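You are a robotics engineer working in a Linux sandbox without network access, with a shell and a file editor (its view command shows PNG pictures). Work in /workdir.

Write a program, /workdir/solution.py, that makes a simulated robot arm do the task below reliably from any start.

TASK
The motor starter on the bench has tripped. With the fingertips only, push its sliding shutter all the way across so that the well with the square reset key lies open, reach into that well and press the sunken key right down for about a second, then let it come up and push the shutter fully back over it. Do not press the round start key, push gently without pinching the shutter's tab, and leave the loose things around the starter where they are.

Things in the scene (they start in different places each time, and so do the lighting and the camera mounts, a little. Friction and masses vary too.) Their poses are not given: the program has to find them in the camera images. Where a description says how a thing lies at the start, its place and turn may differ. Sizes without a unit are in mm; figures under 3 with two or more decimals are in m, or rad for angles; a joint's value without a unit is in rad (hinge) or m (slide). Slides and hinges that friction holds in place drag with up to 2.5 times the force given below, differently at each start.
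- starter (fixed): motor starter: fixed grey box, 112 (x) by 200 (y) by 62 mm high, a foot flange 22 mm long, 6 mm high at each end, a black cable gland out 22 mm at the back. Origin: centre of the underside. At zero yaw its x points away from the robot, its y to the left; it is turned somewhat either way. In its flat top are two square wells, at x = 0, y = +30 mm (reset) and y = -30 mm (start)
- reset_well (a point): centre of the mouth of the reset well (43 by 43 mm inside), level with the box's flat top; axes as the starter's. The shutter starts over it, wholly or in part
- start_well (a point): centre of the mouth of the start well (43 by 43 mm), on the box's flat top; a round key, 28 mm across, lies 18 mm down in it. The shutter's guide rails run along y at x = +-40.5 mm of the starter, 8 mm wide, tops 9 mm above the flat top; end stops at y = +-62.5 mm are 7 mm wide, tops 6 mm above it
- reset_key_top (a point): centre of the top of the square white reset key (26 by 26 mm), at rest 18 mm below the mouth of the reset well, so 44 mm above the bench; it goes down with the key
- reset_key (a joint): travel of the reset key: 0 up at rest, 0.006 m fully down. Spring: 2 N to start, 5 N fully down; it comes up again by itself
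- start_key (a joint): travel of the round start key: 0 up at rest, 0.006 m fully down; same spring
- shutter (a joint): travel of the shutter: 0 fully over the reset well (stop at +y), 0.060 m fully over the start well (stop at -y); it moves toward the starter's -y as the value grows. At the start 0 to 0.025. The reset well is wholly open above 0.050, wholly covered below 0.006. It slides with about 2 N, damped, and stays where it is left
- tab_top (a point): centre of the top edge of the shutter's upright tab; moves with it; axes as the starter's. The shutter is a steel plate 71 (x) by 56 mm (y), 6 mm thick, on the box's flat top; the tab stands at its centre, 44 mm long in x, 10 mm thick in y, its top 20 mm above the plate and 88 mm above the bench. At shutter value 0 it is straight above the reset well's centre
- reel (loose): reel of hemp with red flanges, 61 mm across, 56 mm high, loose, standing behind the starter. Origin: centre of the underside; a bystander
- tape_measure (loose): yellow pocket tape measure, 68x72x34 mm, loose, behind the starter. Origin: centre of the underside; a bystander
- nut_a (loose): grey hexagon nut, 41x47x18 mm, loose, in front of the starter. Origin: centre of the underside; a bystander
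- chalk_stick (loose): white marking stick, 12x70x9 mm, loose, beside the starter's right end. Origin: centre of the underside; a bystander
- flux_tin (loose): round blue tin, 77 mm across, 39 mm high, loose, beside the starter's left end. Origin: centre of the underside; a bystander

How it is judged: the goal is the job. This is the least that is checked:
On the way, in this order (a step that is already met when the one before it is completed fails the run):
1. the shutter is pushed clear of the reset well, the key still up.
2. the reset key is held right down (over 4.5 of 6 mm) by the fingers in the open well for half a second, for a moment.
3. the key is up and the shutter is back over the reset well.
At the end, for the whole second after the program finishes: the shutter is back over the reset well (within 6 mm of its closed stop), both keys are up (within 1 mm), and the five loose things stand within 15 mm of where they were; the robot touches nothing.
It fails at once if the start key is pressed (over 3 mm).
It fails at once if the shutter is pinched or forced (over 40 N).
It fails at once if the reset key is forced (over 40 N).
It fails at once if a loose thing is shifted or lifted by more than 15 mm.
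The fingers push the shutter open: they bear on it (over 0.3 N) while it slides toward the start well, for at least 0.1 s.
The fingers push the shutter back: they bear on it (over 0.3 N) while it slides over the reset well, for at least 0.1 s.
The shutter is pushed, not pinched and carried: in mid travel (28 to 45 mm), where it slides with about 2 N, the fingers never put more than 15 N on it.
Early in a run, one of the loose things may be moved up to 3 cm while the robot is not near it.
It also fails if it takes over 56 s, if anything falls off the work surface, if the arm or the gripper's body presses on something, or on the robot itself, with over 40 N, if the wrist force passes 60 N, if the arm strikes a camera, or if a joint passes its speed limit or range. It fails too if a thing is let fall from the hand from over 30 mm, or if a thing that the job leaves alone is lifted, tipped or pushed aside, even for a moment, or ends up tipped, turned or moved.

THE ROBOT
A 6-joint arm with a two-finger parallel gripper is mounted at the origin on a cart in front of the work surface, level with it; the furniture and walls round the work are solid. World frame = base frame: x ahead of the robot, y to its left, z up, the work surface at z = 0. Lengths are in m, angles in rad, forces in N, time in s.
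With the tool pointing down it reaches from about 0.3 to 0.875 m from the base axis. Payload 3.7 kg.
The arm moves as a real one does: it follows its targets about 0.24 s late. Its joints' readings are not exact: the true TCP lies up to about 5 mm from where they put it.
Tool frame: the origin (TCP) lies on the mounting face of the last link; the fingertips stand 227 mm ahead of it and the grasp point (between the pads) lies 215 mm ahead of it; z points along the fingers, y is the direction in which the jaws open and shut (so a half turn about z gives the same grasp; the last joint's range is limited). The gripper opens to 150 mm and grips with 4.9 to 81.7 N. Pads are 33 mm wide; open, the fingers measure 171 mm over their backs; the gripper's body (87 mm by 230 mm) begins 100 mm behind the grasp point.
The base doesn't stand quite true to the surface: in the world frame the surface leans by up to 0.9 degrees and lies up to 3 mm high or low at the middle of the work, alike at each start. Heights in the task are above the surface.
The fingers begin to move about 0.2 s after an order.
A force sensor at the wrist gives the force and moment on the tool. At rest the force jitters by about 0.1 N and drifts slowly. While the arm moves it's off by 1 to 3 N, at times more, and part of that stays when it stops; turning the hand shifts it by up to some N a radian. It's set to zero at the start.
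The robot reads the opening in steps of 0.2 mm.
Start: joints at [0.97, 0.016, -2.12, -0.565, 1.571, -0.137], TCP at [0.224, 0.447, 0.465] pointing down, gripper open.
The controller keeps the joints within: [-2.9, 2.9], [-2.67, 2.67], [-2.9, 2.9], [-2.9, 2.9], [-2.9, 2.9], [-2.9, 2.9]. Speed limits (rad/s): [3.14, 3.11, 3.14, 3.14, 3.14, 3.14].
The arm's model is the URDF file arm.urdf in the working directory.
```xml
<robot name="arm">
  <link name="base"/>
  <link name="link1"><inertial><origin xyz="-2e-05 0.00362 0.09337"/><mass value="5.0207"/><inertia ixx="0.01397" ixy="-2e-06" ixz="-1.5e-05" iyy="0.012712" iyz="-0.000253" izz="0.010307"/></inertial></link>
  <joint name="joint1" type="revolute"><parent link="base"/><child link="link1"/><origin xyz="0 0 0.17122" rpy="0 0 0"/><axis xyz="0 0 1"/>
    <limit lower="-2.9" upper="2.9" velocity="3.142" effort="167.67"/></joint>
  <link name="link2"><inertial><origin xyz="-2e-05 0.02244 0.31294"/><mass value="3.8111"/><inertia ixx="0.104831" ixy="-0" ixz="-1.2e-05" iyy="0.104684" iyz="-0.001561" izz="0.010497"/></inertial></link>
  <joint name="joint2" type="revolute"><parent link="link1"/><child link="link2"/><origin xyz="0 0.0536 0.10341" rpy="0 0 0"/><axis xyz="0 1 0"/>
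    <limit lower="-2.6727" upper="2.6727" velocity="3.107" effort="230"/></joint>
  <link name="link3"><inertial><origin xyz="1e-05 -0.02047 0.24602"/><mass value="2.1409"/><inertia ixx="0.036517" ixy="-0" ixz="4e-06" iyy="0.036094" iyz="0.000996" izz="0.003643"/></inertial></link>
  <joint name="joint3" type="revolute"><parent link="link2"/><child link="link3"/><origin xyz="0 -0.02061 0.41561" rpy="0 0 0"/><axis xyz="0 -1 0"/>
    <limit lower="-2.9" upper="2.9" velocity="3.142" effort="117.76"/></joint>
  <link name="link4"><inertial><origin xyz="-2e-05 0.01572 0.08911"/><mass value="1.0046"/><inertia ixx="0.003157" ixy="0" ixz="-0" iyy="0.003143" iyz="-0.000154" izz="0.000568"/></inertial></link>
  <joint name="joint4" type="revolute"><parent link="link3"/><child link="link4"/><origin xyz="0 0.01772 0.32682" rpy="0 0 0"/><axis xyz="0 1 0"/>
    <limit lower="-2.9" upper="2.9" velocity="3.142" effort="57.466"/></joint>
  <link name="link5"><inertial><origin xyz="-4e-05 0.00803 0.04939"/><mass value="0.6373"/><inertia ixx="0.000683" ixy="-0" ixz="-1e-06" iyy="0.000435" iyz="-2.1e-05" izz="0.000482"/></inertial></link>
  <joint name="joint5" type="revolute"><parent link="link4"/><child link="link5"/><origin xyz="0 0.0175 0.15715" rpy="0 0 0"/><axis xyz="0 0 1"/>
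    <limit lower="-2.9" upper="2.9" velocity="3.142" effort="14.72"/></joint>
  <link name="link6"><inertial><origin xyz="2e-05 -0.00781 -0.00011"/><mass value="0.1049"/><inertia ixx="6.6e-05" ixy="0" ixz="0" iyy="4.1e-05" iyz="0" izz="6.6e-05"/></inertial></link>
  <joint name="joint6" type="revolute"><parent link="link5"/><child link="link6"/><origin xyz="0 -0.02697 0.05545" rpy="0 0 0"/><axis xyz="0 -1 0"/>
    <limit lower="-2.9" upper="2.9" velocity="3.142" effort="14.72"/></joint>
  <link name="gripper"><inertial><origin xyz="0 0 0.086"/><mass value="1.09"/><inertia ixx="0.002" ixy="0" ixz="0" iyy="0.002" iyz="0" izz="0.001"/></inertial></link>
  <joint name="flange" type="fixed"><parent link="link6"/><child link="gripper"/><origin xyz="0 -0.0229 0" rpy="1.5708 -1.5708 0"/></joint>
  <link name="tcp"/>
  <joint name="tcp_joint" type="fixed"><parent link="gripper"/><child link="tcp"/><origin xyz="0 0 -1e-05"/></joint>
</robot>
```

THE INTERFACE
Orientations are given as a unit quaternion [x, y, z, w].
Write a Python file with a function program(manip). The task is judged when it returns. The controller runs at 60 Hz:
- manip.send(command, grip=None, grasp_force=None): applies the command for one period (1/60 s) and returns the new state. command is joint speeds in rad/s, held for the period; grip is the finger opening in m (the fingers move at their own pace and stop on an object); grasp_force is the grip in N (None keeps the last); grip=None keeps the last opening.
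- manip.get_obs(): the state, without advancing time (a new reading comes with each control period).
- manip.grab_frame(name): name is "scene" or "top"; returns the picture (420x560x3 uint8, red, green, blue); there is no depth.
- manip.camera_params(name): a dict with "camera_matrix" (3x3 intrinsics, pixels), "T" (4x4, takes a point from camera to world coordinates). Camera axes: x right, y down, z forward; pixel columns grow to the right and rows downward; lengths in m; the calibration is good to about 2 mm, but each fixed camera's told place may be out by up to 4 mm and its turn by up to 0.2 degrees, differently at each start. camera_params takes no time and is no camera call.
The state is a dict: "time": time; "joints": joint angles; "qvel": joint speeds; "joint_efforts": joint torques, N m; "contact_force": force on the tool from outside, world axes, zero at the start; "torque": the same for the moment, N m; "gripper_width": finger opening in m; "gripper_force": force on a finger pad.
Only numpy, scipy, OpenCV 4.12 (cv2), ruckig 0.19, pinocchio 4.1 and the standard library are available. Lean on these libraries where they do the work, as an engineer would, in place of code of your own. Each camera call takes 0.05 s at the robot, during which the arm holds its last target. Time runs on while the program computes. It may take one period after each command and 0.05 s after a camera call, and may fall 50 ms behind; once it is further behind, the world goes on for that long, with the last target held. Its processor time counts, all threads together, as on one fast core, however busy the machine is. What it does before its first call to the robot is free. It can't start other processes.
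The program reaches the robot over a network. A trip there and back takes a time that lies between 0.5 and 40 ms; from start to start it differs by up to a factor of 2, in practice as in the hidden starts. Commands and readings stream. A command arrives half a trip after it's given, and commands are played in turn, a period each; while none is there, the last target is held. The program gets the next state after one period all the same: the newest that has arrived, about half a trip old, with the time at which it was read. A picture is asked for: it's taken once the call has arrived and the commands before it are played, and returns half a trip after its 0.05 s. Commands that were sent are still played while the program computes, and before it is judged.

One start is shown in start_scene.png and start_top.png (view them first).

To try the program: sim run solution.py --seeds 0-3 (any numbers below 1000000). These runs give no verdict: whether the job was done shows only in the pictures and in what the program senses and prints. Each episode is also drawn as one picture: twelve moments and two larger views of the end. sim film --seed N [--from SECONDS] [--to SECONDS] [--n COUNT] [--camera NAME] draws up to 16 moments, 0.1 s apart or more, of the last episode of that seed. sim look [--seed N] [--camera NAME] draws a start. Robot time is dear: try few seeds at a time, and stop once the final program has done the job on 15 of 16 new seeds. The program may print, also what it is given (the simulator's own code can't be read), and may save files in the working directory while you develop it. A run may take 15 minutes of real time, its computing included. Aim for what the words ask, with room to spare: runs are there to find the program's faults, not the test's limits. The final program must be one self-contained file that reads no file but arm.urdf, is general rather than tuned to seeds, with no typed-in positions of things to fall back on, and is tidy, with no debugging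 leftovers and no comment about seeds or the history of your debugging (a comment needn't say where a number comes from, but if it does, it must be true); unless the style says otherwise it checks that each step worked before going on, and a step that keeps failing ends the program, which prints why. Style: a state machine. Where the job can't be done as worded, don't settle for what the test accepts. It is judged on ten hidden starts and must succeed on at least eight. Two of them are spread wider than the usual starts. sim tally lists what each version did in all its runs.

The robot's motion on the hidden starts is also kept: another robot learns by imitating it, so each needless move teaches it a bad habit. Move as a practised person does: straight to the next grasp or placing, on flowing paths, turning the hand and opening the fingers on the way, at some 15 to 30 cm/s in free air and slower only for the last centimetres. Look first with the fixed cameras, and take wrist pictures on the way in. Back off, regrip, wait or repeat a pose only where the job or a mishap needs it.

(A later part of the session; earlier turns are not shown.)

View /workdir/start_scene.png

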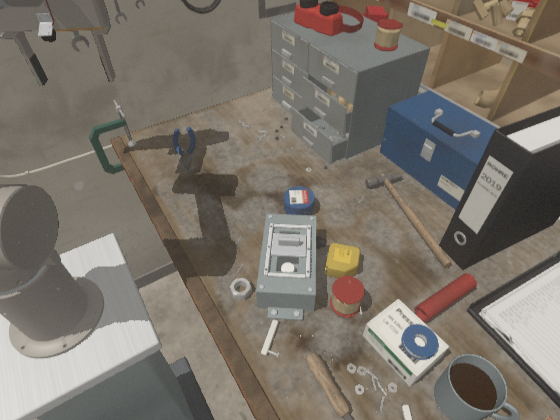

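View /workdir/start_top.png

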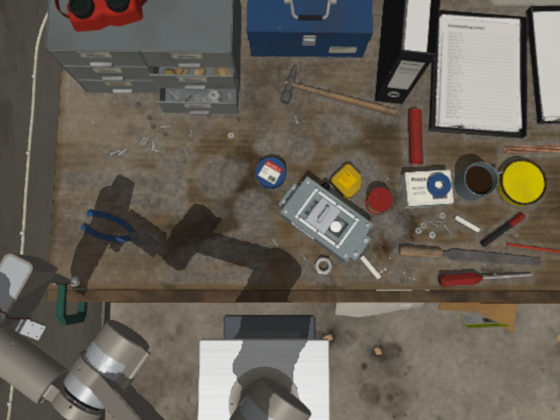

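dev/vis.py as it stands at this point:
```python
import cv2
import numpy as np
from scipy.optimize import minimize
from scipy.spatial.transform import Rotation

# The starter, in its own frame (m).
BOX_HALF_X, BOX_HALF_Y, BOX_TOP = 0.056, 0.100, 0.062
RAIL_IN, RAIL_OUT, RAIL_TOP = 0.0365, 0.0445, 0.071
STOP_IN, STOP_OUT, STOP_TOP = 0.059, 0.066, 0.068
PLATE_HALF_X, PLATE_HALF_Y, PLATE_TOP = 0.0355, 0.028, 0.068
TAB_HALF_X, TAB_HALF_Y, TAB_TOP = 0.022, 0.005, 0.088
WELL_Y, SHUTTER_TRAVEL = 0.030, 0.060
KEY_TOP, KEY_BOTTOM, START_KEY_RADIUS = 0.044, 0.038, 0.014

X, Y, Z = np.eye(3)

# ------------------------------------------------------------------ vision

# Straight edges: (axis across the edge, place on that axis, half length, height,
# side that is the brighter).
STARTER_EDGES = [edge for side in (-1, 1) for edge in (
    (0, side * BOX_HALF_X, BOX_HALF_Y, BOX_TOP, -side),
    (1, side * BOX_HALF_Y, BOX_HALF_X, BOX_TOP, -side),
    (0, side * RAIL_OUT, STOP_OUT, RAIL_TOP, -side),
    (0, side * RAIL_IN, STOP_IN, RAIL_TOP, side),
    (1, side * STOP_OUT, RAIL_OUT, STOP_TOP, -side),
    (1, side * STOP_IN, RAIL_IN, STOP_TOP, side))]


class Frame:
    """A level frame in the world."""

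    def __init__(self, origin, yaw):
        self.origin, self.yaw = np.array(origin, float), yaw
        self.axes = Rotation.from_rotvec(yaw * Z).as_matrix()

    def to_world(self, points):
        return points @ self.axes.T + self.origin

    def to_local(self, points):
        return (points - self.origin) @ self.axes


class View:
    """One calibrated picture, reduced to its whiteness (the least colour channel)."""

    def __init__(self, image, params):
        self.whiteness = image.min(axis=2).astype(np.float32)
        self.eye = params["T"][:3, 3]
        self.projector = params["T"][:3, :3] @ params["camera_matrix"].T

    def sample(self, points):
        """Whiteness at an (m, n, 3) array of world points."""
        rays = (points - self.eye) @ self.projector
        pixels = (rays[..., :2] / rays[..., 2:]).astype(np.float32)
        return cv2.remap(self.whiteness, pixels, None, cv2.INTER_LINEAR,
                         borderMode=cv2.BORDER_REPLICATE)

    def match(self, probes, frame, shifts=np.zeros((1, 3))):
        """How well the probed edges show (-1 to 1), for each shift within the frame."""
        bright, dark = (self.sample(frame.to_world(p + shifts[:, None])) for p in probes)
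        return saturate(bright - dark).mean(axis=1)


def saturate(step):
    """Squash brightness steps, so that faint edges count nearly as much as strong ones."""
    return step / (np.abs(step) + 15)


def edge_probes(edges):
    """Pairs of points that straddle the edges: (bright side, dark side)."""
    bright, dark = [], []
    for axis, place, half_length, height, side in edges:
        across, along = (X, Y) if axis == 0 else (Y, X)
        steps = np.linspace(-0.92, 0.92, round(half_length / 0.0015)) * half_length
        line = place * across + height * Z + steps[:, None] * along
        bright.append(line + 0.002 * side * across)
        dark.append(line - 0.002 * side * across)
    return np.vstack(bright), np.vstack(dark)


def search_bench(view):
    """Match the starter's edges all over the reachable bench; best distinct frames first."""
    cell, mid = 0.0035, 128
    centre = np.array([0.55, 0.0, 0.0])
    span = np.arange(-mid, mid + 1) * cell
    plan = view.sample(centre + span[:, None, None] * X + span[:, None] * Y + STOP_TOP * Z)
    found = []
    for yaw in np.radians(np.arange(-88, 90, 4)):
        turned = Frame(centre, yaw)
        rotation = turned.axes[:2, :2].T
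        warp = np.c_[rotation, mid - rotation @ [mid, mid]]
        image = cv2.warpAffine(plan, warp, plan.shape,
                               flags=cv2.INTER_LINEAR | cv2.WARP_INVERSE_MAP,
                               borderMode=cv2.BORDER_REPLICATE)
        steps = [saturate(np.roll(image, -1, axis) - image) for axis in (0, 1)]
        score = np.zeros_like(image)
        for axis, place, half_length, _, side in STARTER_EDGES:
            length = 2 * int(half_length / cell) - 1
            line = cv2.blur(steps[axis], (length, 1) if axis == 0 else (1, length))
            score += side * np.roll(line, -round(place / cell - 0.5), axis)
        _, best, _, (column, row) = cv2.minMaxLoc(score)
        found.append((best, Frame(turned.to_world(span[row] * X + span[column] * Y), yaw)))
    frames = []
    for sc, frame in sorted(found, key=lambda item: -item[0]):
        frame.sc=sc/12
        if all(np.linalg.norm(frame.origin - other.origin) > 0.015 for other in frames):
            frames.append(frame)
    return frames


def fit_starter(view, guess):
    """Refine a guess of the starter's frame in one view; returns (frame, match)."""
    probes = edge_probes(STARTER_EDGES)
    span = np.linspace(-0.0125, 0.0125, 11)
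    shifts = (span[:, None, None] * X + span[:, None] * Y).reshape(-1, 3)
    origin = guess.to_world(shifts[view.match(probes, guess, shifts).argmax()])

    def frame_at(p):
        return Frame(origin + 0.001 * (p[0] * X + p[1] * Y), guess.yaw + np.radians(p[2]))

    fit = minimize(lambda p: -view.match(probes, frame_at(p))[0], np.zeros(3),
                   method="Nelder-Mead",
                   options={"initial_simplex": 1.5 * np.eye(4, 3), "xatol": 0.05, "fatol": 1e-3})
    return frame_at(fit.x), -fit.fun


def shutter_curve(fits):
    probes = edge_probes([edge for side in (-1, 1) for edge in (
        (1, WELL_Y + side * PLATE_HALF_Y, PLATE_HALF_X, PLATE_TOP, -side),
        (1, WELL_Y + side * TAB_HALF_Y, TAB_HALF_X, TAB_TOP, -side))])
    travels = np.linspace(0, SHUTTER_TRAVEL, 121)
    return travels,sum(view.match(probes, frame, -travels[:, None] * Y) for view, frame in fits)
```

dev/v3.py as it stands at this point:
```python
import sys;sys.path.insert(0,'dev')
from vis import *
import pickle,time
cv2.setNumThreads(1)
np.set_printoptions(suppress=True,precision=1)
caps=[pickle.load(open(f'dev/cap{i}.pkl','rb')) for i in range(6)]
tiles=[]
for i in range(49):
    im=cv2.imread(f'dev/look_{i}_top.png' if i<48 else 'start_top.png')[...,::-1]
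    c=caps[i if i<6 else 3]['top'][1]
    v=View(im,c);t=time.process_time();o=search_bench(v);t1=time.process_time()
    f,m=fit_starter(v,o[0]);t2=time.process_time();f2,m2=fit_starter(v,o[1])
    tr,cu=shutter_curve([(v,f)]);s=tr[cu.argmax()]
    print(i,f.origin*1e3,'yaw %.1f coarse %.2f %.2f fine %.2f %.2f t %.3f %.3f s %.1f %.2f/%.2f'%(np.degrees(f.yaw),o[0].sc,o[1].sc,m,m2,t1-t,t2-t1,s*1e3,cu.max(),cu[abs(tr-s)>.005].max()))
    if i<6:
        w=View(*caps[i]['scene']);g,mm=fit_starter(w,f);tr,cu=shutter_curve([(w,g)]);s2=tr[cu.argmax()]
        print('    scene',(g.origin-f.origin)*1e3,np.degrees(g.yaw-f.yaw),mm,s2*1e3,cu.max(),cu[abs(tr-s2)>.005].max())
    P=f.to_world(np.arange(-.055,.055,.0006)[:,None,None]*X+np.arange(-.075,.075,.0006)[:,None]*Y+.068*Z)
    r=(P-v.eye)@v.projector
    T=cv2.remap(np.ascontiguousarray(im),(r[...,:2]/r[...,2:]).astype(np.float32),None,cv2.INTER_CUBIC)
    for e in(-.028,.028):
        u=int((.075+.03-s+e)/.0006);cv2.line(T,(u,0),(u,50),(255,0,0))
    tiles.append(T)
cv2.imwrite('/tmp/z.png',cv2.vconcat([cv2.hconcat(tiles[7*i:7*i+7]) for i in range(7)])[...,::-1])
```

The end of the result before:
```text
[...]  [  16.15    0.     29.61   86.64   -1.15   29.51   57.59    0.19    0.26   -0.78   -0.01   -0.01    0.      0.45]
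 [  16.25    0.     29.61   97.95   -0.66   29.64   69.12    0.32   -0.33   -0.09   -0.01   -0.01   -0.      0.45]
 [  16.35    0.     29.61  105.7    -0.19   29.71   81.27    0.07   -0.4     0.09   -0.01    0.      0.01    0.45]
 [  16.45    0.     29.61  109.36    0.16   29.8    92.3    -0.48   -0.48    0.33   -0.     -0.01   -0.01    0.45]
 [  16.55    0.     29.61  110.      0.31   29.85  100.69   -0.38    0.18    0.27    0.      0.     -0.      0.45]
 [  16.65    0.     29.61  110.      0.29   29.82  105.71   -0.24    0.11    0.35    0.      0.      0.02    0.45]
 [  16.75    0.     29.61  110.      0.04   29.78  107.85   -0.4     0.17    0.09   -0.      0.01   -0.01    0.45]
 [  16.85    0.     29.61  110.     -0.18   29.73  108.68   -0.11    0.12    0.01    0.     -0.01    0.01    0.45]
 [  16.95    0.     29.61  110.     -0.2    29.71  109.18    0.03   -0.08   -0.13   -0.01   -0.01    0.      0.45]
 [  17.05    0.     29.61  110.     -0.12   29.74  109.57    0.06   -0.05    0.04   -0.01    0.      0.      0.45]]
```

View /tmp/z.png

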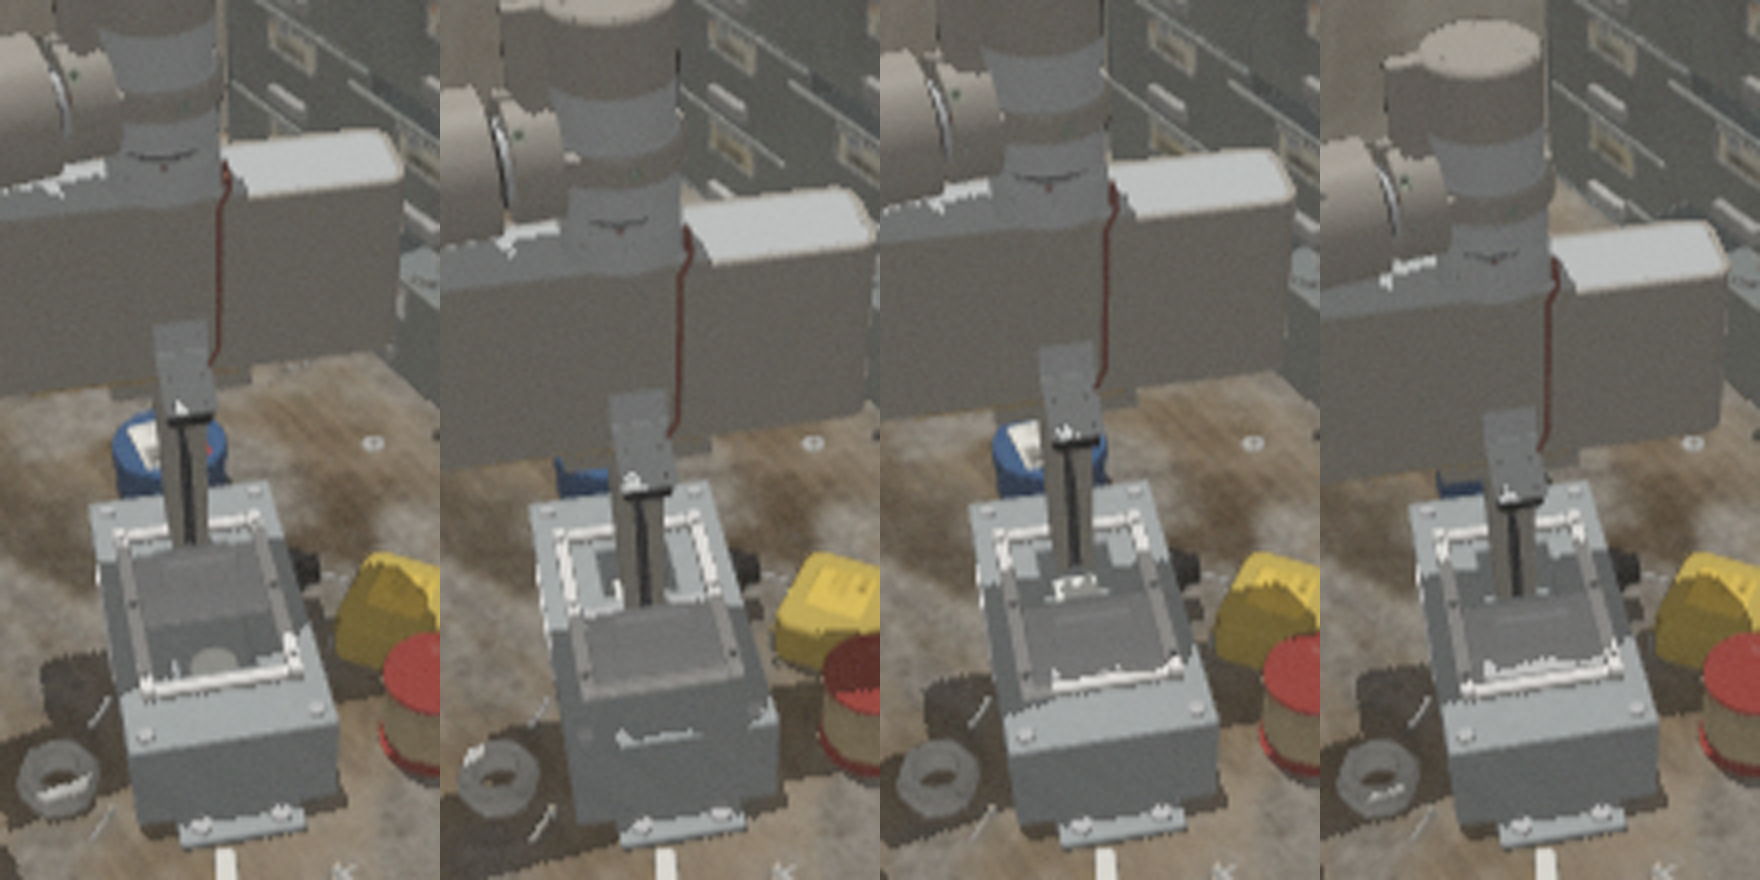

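```bash
cd /workdir; cat > solution.py <<'E'
"""Reset a tripped motor starter: push its shutter open, press the reset key, push it shut.

The fixed cameras find the starter and the shutter. The shut fingers then work as one probe,
with the pads' width along the slide. That is the tight way in the well, and it is also the
way in which the shutter's end stop tells the well's place by touch.
Units: m, rad, N, s. Places and forces are in the starter's frame unless called world.
"""
from collections import deque
from enum import Enum

import cv2
import numpy as np
import pinocchio as pin
import ruckig
from scipy.optimize import minimize
from scipy.spatial.transform import Rotation

X, Y, Z = np.eye(3)

# The starter.
BOX_HALF_X, BOX_HALF_Y, BOX_TOP = 0.056, 0.100, 0.062
RAIL_IN, RAIL_OUT, RAIL_TOP = 0.0365, 0.0445, 0.071
STOP_IN, STOP_OUT, STOP_TOP = 0.059, 0.066, 0.068
PLATE_HALF_X, PLATE_HALF_Y, PLATE_TOP = 0.0355, 0.028, 0.068
TAB_HALF_X, TAB_HALF_Y, TAB_TOP = 0.022, 0.005, 0.088
WELL_Y, SHUTTER_TRAVEL = 0.030, 0.060
KEY_TOP, KEY_TRAVEL, KEY_HALF_WIDTH = 0.044, 0.006, 0.014

# The robot.
PERIOD = 1 / 60
FINGER_LENGTH, PAD_HALF_WIDTH = 0.227, 0.0165
SHUT_WIDTH, GRIP_FORCE = 0.003, 15.0
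LAST_JOINT_RANGE = 2.6
ACCELERATION, JERK = 0.8, 8.0

# Speeds.
TRAVEL_SPEED, NEAR_SPEED, PUSH_SPEED = 0.28, 0.16, 0.06
FEEL_SPEED, SEAT_SPEED = 0.013, 0.002

# Fingertip places and margins.
HOVER_Z = TAB_TOP + 0.040
CLEAR_Z = TAB_TOP + 0.012
PUSH_Z = (PLATE_TOP + TAB_TOP) / 2
TAB_REACH = TAB_HALF_Y + PAD_HALF_WIDTH  # from tab centre to fingertip centre, touching
SEEN_MARGIN = 0.013                      # allowed error of a place known from the cameras
FELT_MARGIN = 0.003                      # allowed error of a place known by touch

# Forces.
TOUCH_FORCE = 1.3      # less than it takes to move the key
SEATED_FORCE = 6.5     # more than the shutter's drag or the key's spring can give
HOLD_FORCE = 8.5
HOLD_GAIN = 5e-5       # m/s for each N of error while the key is held
BUMP_FORCE = 20.0
HOLD_TIME = 1.0

MIN_MATCH = 0.5
MAX_TRIES = 3


class StepFailed(Exception):
    """A step did not work; the message says why."""


class Frame:
    """A level frame in the world."""

    def __init__(self, origin, yaw):
        self.origin, self.yaw = np.array(origin, float), yaw
        self.axes = Rotation.from_rotvec(yaw * Z).as_matrix()

    def to_world(self, points):
        return points @ self.axes.T + self.origin

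    def to_local(self, points):
        return (points - self.origin) @ self.axes


# ---------------------------------------------------------------------------- vision

# Straight edges: (axis across the edge, place on that axis, half length, height, brighter side).
STARTER_EDGES = [edge for side in (-1, 1) for edge in (
    (0, side * BOX_HALF_X, BOX_HALF_Y, BOX_TOP, -side),
    (1, side * BOX_HALF_Y, BOX_HALF_X, BOX_TOP, -side),
    (0, side * RAIL_OUT, STOP_OUT, RAIL_TOP, -side),
    (0, side * RAIL_IN, STOP_IN, RAIL_TOP, side),
    (1, side * STOP_OUT, RAIL_OUT, STOP_TOP, -side),
    (1, side * STOP_IN, RAIL_IN, STOP_TOP, side))]
CLOSED_SHUTTER_EDGES = [edge for side in (-1, 1) for edge in (
    (1, WELL_Y + side * PLATE_HALF_Y, PLATE_HALF_X, PLATE_TOP, -side),
    (1, WELL_Y + side * TAB_HALF_Y, TAB_HALF_X, TAB_TOP, -side))]


def saturate(step):
    """Squash brightness steps, so that faint edges count nearly as much as strong ones."""
    return step / (np.abs(step) + 15)


def edge_probes(edges):
    """Pairs of points that straddle the edges: (bright side, dark side)."""
    bright, dark = [], []
    for axis, place, half_length, height, side in edges:
        across, along = (X, Y) if axis == 0 else (Y, X)
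        steps = np.linspace(-0.92, 0.92, round(half_length / 0.0015)) * half_length
        line = place * across + height * Z + steps[:, None] * along
        bright.append(line + 0.002 * side * across)
        dark.append(line - 0.002 * side * across)
    return np.vstack(bright), np.vstack(dark)


def square_grid(span):
    """Level points, with x along the rows' index and y along the columns'."""
    return span[:, None, None] * X + span[:, None] * Y


class View:
    """One calibrated picture, reduced to its whiteness (the least colour channel)."""

    def __init__(self, image, params):
        self.whiteness = image.min(axis=2).astype(np.float32)
        self.eye = params["T"][:3, 3]
        self.projector = params["T"][:3, :3] @ params["camera_matrix"].T

    def sample(self, points):
        """Whiteness at an (m, n, 3) array of world points."""
        rays = (points - self.eye) @ self.projector
        pixels = (rays[..., :2] / rays[..., 2:]).astype(np.float32)
        return cv2.remap(self.whiteness, pixels, None, cv2.INTER_LINEAR,
                         borderMode=cv2.BORDER_REPLICATE)

    def match(self, probes, frame, shifts):
        """How well the probed edges show (-1 to 1), for each shift within the frame."""
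        bright, dark = (self.sample(frame.to_world(p + shifts[:, None])) for p in probes)
        return saturate(bright - dark).mean(axis=1)


def search_bench(view):
    """Match the starter's edges all over the reachable bench; distinct frames, best first."""
    cell, mid = 0.0035, 128
    centre = 0.55 * X
    span = np.arange(-mid, mid + 1) * cell
    plan = view.sample(centre + square_grid(span) + STOP_TOP * Z)
    found = []
    for yaw in np.radians(np.arange(-88, 90, 4)):
        turned = Frame(centre, yaw)
        rotation = turned.axes[:2, :2].T
        image = cv2.warpAffine(plan, np.c_[rotation, mid - rotation @ [mid, mid]], plan.shape,
                               flags=cv2.INTER_LINEAR | cv2.WARP_INVERSE_MAP,
                               borderMode=cv2.BORDER_REPLICATE)
        steps = [saturate(np.roll(image, -1, axis) - image) for axis in (0, 1)]
        score = np.zeros_like(image)
        for axis, place, half_length, _, side in STARTER_EDGES:
            length = 2 * int(half_length / cell) - 1
            line = cv2.blur(steps[axis], (length, 1) if axis == 0 else (1, length))
            score += side * np.roll(line, -round(place / cell - 0.5), axis)
        _, best, _, (column, row) = cv2.minMaxLoc(score)
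        found.append((best, Frame(turned.to_world(span[row] * X + span[column] * Y), yaw)))
    frames = []
    for _, frame in sorted(found, key=lambda item: -item[0]):
        if all(np.linalg.norm(frame.origin - other.origin) > 0.015 for other in frames):
            frames.append(frame)
    return frames


def fit_starter(view, guess):
    """Refine a guess of the starter's frame in one view; returns (frame, match)."""
    probes = edge_probes(STARTER_EDGES)
    shifts = square_grid(np.linspace(-0.0175, 0.0175, 15)).reshape(-1, 3)
    origin = guess.to_world(shifts[view.match(probes, guess, shifts).argmax()])

    def frame_at(mm_mm_degrees):
        x, y, turn = mm_mm_degrees
        return Frame(origin + 0.001 * (x * X + y * Y), guess.yaw + np.radians(turn))

    fit = minimize(lambda p: -view.match(probes, frame_at(p), np.zeros((1, 3)))[0], np.zeros(3),
                   method="Nelder-Mead",
                   options={"initial_simplex": 1.5 * np.eye(4, 3), "xatol": 0.05, "fatol": 1e-3})
    return frame_at(fit.x), -fit.fun


def read_shutter(views, frames):
    """The shutter's travel, from views and the starter's frame as fitted in each."""
    bright, dark = edge_probes(CLOSED_SHUTTER_EDGES)
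    # Next to a white key the plate is not the brighter side.
    usable = (np.abs(bright[:, 0]) > KEY_HALF_WIDTH) | (bright[:, 2] > PLATE_TOP)
    travels = np.linspace(0, SHUTTER_TRAVEL, 121)
    match = sum(view.match((bright[usable], dark[usable]), frame, -travels[:, None] * Y)
                for view, frame in zip(views, frames))
    return travels[match.argmax()]


def find_starter(manip):
    """The starter's frame and the shutter's travel, confirmed by both cameras."""
    top, scene = (View(manip.grab_frame(name), manip.camera_params(name))
                  for name in ("top", "scene"))
    for guess in search_bench(top)[:4]:
        in_top, top_match = fit_starter(top, guess)
        in_scene, scene_match = fit_starter(scene, in_top)
        if (top_match + scene_match) / 2 > MIN_MATCH:
            frame = Frame((in_top.origin + in_scene.origin) / 2, (in_top.yaw + in_scene.yaw) / 2)
            return frame, read_shutter((top, scene), (in_top, in_scene))
    raise StepFailed("nothing in the pictures matches the starter")


# ---------------------------------------------------------------------------- motion

class Kinematics:
    """World poses of the point between the fingertips."""

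    def __init__(self):
        self.model = pin.buildModelFromUrdf("arm.urdf")
        tcp = self.model.frames[self.model.getFrameId("tcp")]
        placement = tcp.placement * pin.SE3(np.eye(3), FINGER_LENGTH * Z)
        self.tip = self.model.addFrame(
            pin.Frame("tip", tcp.parentJoint, placement, pin.FrameType.OP_FRAME))
        self.data = self.model.createData()

    def forward(self, joints):
        pin.framesForwardKinematics(self.model, self.data, joints)
        return self.data.oMf[self.tip].copy()

    def inverse(self, pose, joints):
        """Newton steps from joints that are already close."""
        for _ in range(3):
            error = pin.log6(self.forward(joints).actInv(pose)).vector
            jacobian = pin.computeFrameJacobian(self.model, self.data, joints, self.tip)
            joints = joints + np.linalg.solve(jacobian, error)
        return joints


class Hand:
    """Moves the shut, downward fingers in a frame, and feels the force on them.

    The setpoint is (x, y, z, turn); at a turn of 0 or a half turn the jaws open along x.
    """

    POINTING_DOWN = np.array([Y, X, -Z]).T

    def __init__(self, manip, kinematics, frame):
        self.manip, self.kinematics, self.frame = manip, kinematics, frame
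        self.tips, self.readings = deque(maxlen=4), deque(maxlen=12)
        self.bias = np.zeros(3)
        state = manip.get_obs()
        self._sense(state)
        self.joints = np.array(state["joints"])
        jaws = kinematics.forward(self.joints).rotation[:, 1] @ frame.axes
        self.generator = ruckig.Ruckig(4, PERIOD)
        self.plan, self.output = ruckig.InputParameter(4), ruckig.OutputParameter(4)
        self.plan.synchronization = ruckig.Synchronization.No
        self._rest_at([*self.tip, np.arctan2(jaws[1], jaws[0])])

    @property
    def setpoint(self):
        return np.array(self.plan.current_position)

    @property
    def tip(self):
        return self.tips[-1]

    @property
    def velocity(self):
        return (self.tips[-1] - self.tips[0]) / ((self.tips.maxlen - 1) * PERIOD)

    @property
    def force(self):
        return np.mean(list(self.readings)[-2:], axis=0) - self.bias

    def tare(self):
        """Zero the force; the fingers must have been free for the last moment."""
        self.bias = np.mean(self.readings, axis=0)

    def square_turn(self, goal):
        """The nearest turn that squares the hand with the frame and suits the last joint."""
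        start, end = self.frame.to_world(self.setpoint[:3]), self.frame.to_world(goal)
        swing = np.arctan2(end[1], end[0]) - np.arctan2(start[1], start[0])
        now = self.setpoint[3]
        turns = [turn for turn in np.pi * np.arange(-2, 3)
                 if abs(self.joints[5] + swing - (turn - now)) < LAST_JOINT_RANGE]
        return min(turns, key=lambda turn: abs(turn - now))

    def move(self, goal, speed, blend=0.0, turn=None, until=None):
        """Head straight for goal; returns True if `until` came true on the way.

        It returns `blend` short of the goal, still moving. Axes that the next move
        leaves alone finish their travel during it, which rounds the corner.
        """
        plan = self.plan
        target = np.array([*goal, plan.target_position[3] if turn is None else turn])
        way = np.abs(target - self.setpoint)
        share = np.maximum(way / max(np.linalg.norm(way[:3]), 1e-6), 0.05)
        changed = target != plan.target_position
        plan.max_velocity = np.where(changed, share * speed, plan.max_velocity)
        plan.max_acceleration = np.where(changed, share * ACCELERATION, plan.max_acceleration)
        plan.max_jerk = np.where(changed, share * JERK, plan.max_jerk)
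        plan.target_position = target
        while True:
            result = self.generator.update(plan, self.output)
            self.output.pass_to_input(plan)
            self._send(self.setpoint)
            if until is not None and until():
                return True
            if np.linalg.norm(self.force) > BUMP_FORCE:
                raise StepFailed(f"the fingers ran into something at {self.tip.round(3)}")
            if result == ruckig.Result.Finished or np.linalg.norm(goal - self.setpoint[:3]) < blend:
                return False

    def nudge(self, step):
        """Shift a resting setpoint a little, for one period."""
        self._rest_at(self.setpoint + [*step, 0.0])
        self._send(self.setpoint)

    def halt(self):
        """Stop where the fingers are: take back the setpoint's lead on the lagging arm."""
        here = [*self.tip, self.setpoint[3]]
        periods = max(3, int(np.linalg.norm(here - self.setpoint) / (TRAVEL_SPEED * PERIOD)))
        for setpoint in np.linspace(self.setpoint, here, periods + 1)[1:]:
            self._send(setpoint)
        self._rest_at(here)

    def _rest_at(self, setpoint):
        self.plan.current_position = self.plan.target_position = list(setpoint)
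        self.plan.current_velocity = self.plan.current_acceleration = [0.0] * 4

    def _send(self, setpoint):
        rotation = pin.exp3((self.frame.yaw + setpoint[3]) * Z) @ self.POINTING_DOWN
        pose = pin.SE3(rotation, self.frame.to_world(setpoint[:3]))
        joints = self.kinematics.inverse(pose, self.joints)
        self._sense(self.manip.send((joints - self.joints) / PERIOD, 0.0, GRIP_FORCE))
        self.joints = joints

    def _sense(self, state):
        pose = self.kinematics.forward(np.array(state["joints"]))
        self.tips.append(self.frame.to_local(pose.translation))
        self.readings.append(np.array(state["contact_force"]) @ self.frame.axes)
        self.opening = state["gripper_width"]


# ---------------------------------------------------------------------------- the job

class State(Enum):
    LOCATE = "locate the starter"
    OPEN = "push the shutter open"
    PRESS = "press the reset key"
    CLOSE = "push the shutter back"
    WITHDRAW = "withdraw"
    DONE = "done"
    FAILED = "failed"


class ResetJob:
    """The state machine. Each state's method returns the next state or raises StepFailed."""

    def __init__(self, manip):
        self.manip = manip
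        self.kinematics = Kinematics()
        self.hand = None
        self.shutter = None        # travel at which the first push expects the shutter
        self.offset = np.zeros(3)  # where the starter is felt to be, less where it was seen

    def run(self):
        steps = {State.LOCATE: self.locate, State.OPEN: self.open_shutter,
                 State.PRESS: self.press_key, State.CLOSE: self.close_shutter,
                 State.WITHDRAW: self.withdraw}
        state, failures = State.LOCATE, 0
        while state in steps:
            try:
                state, failures = steps[state](), 0
            except StepFailed as reason:
                failures += 1
                print(f"Could not {state.value} (try {failures} of {MAX_TRIES}): {reason}")
                if not self.get_clear() or failures == MAX_TRIES:
                    state = State.FAILED
        print(f"Job {state.value}.")

    def locate(self):
        frame, self.shutter = find_starter(self.manip)
        self.hand = Hand(self.manip, self.kinematics, frame)
        print(f"Starter at {frame.origin[:2].round(3)}, turned {np.degrees(frame.yaw):.0f} deg, "
              f"shutter at {1000 * self.shutter:.0f} mm.")
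        return State.OPEN

    def open_shutter(self):
        hand = self.hand
        behind_tab = WELL_Y - self.shutter + TAB_REACH + SEEN_MARGIN
        self.shutter = 0.0  # another try starts behind any place the tab can be
        above = self.place(behind_tab, HOVER_Z)
        hand.move(above, TRAVEL_SPEED, blend=0.040, turn=hand.square_turn(above))
        if hand.opening > SHUT_WIDTH:
            raise StepFailed("the fingers are not shut")
        hand.move(self.place(behind_tab, PUSH_Z), NEAR_SPEED, blend=0.003)
        stop = WELL_Y - SHUTTER_TRAVEL + TAB_REACH
        error = self.push_to_stop(stop, -1, SEEN_MARGIN)
        if error is None:
            self.offset[2] -= FELT_MARGIN
            raise StepFailed("no end stop was felt; the fingers may have passed over the tab")
        self.offset[1] += error
        print(f"Shutter open: its stop is {1000 * error:+.1f} mm from where it was seen.")
        return State.PRESS

    def press_key(self):
        hand = self.hand
        hand.move(self.place(WELL_Y, PUSH_Z), NEAR_SPEED, blend=0.008)
        hand.move(self.place(WELL_Y, KEY_TOP + 0.008), PUSH_SPEED, blend=0.0005)
        hand.tare()
        deepest = self.place(WELL_Y, KEY_TOP - KEY_TRAVEL - SEEN_MARGIN)
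        if not hand.move(deepest, FEEL_SPEED, until=lambda: hand.force[2] > TOUCH_FORCE):
            raise StepFailed("no key was felt in the well")
        top = hand.tip[2]

        # The arm is stiff downwards, so the last millimetre has to be slow.
        almost_down = min(top - KEY_TRAVEL + 0.001, hand.setpoint[2] - 0.0006)
        seated = (hand.move([*deepest[:2], almost_down], FEEL_SPEED, until=lambda: self.seated(-Z))
                  or hand.move(deepest, SEAT_SPEED, until=lambda: self.seated(-Z)))
        bottom = hand.tip[2]
        hand.halt()
        if not seated:
            raise StepFailed("the key's bottom was not felt")
        if top - bottom < 0.75 * KEY_TRAVEL:
            raise StepFailed(f"the key gave only {1000 * (top - bottom):.1f} mm")

        forces = []
        for _ in range(round(HOLD_TIME / PERIOD)):
            hand.nudge(HOLD_GAIN * (hand.force[2] - HOLD_FORCE) * PERIOD * Z)
            forces.append(hand.force[2])
            if hand.tip[2] > bottom + 0.001 or hand.force[2] < TOUCH_FORCE:
                raise StepFailed("the key was not kept down")
        self.offset[2] = bottom - (KEY_TOP - KEY_TRAVEL)
        print(f"Key pressed {1000 * (top - bottom):.1f} mm, held with {min(forces):.1f} to "
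              f"{max(forces):.1f} N, {1000 * self.offset[2]:+.1f} mm from its nominal height.")
        return State.CLOSE

    def close_shutter(self):
        hand = self.hand
        behind_tab = WELL_Y - SHUTTER_TRAVEL - TAB_REACH - 0.008
        above = self.place(behind_tab, CLEAR_Z)
        hand.move([*hand.setpoint[:2], above[2]], NEAR_SPEED, blend=CLEAR_Z - RAIL_TOP)
        hand.move(above, TRAVEL_SPEED, blend=0.006)
        hand.move(self.place(behind_tab, PUSH_Z), NEAR_SPEED, blend=0.003)
        error = self.push_to_stop(WELL_Y - TAB_REACH, 1, FELT_MARGIN)
        if error is None:
            raise StepFailed("no end stop was felt")
        print(f"Shutter back: {1000 * (SHUTTER_TRAVEL + error):.1f} mm from stop to stop.")
        return State.WITHDRAW

    def withdraw(self):
        hand = self.hand
        off_tab = WELL_Y - TAB_REACH - 0.008
        if hand.tip[2] < self.place(off_tab, CLEAR_Z)[2]:
            hand.move(self.place(off_tab, PUSH_Z), NEAR_SPEED, blend=0.005)
        hand.move(self.place(off_tab, HOVER_Z), NEAR_SPEED)
        if np.linalg.norm(hand.force) > SEATED_FORCE:
            raise StepFailed("the fingers still touch something")
        return State.DONE

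    def place(self, y, z):
        """A point above the starter's centre line, corrected by what has been felt."""
        return self.offset + y * Y + z * Z

    def seated(self, direction):
        """Whether the fingers have come up against something solid in that direction."""
        resistance = -self.hand.force @ direction
        stalled = self.hand.velocity @ direction < FEEL_SPEED / 2
        return resistance > (SEATED_FORCE if stalled else 2 * SEATED_FORCE)

    def push_to_stop(self, stop_y, sign, margin):
        """Push the tab along y until the shutter stops, which is expected at fingertip stop_y.

        Returns the stop's felt y less its expected y, or None if no stop was felt.
        """
        hand, direction = self.hand, sign * Y
        stop = self.place(stop_y, PUSH_Z)
        hand.tare()
        seated = (hand.move(stop - 0.6 * margin * direction, PUSH_SPEED, blend=0.0005,
                            until=lambda: self.seated(direction))
                  or hand.move(stop + (margin + 0.005) * direction, FEEL_SPEED,
                               until=lambda: self.seated(direction)))
        if not seated:
            return None
        error = hand.tip[1] - stop[1]
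        hand.halt()
        if abs(error) > margin:
            raise StepFailed(f"the shutter stopped {1000 * abs(error):.0f} mm from its end")
        return error

    def get_clear(self):
        """After a mishap, lift the fingers straight up; returns whether that worked."""
        if self.hand is None:
            return True
        self.hand.halt()
        for _ in range(round(0.4 / PERIOD)):  # the force dies down as the arm catches up
            self.hand.nudge(np.zeros(3))
        x, y, z, _ = self.hand.setpoint
        try:
            self.hand.move([x, y, max(z, HOVER_Z)], PUSH_SPEED)
        except StepFailed as reason:
            print(f"Could not get clear: {reason}")
            return False
        return True


def program(manip):
    cv2.setNumThreads(1)
    ResetJob(manip).run()
E
cat > dev/tail.py <<'E'

def program(manip):
    import pickle
    cv2.setNumThreads(1)
    log=[];orig=Hand._send
    def send(self,sp):
        orig(self,sp);log.append([manip.get_obs()['time'],*np.array(sp[:3])*1e3,*self.tip*1e3,*self.readings[-1],*self.joints])
    Hand._send=send
    of=globals()['fit_starter']
    def fs(v,g):
        r=of(v,g);print('fit',r[0].origin.round(4),round(r[1],2));return r
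    globals()['fit_starter']=fs
    j=ResetJob(manip);j.run()
    Hand._send=orig;globals()['fit_starter']=of
    k=int(j.hand.frame.origin[0]*1e5);print('log',k)
    pickle.dump((np.array(log),j.offset),open(f'log_{k}.pkl','wb'))
E
cat solution.py dev/tail.py > dev/logged.py; sim run dev/logged.py --seeds 1-2
```

```text
seed 1: ran (13.99 s, 0.13 s of it while the program computed)
  peaks (forces smoothed over 0.04 s; joint_speed as a share of its limit): {'wrist_N': 15.31, 'joint_speed': 0.29}
  printed:
    fit [0.5356 0.0118 0.    ] 0.67
    fit [0.539  0.0055 0.    ] 0.7
    Starter at [0.537 0.009], turned 5 deg, shutter at 24 mm.
    Shutter open: its stop is -1.6 mm from where it was seen.
    Key pressed 5.8 mm, held with 9.6 to 10.1 N, +1.0 mm from its nominal height.
    Shutter back: 60.4 mm from stop to stop.
    Job done.
    log 53727
seed 2: ran (15.29 s, 0.15 s of it while the program computed)
  peaks (forces smoothed over 0.04 s; joint_speed as a share of its limit): {'wrist_N': 21.58, 'joint_speed': 0.2}
  printed:
    fit [ 0.4988 -0.0295  0.    ] 0.7
    fit [ 0.4926 -0.0298  0.    ] 0.75
    Starter at [ 0.496 -0.03 ], turned -36 deg, shutter at 8 mm.
    Shutter open: its stop is +0.2 mm from where it was seen.
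    Key pressed 5.8 mm, held with 9.7 to 10.4 N, +1.0 mm from its nominal height.
    Shutter back: 60.4 mm from stop to stop.
    Could not withdraw (try 1 of 3): the fingers ran into something at [0.    0.009 0.079]
    Job done.
    log 49571
seed 1 drawn, picture: /workdir/pics/film_9_1.png
seed 2 drawn, picture: /workdir/pics/film_9_2.png
2 run
```

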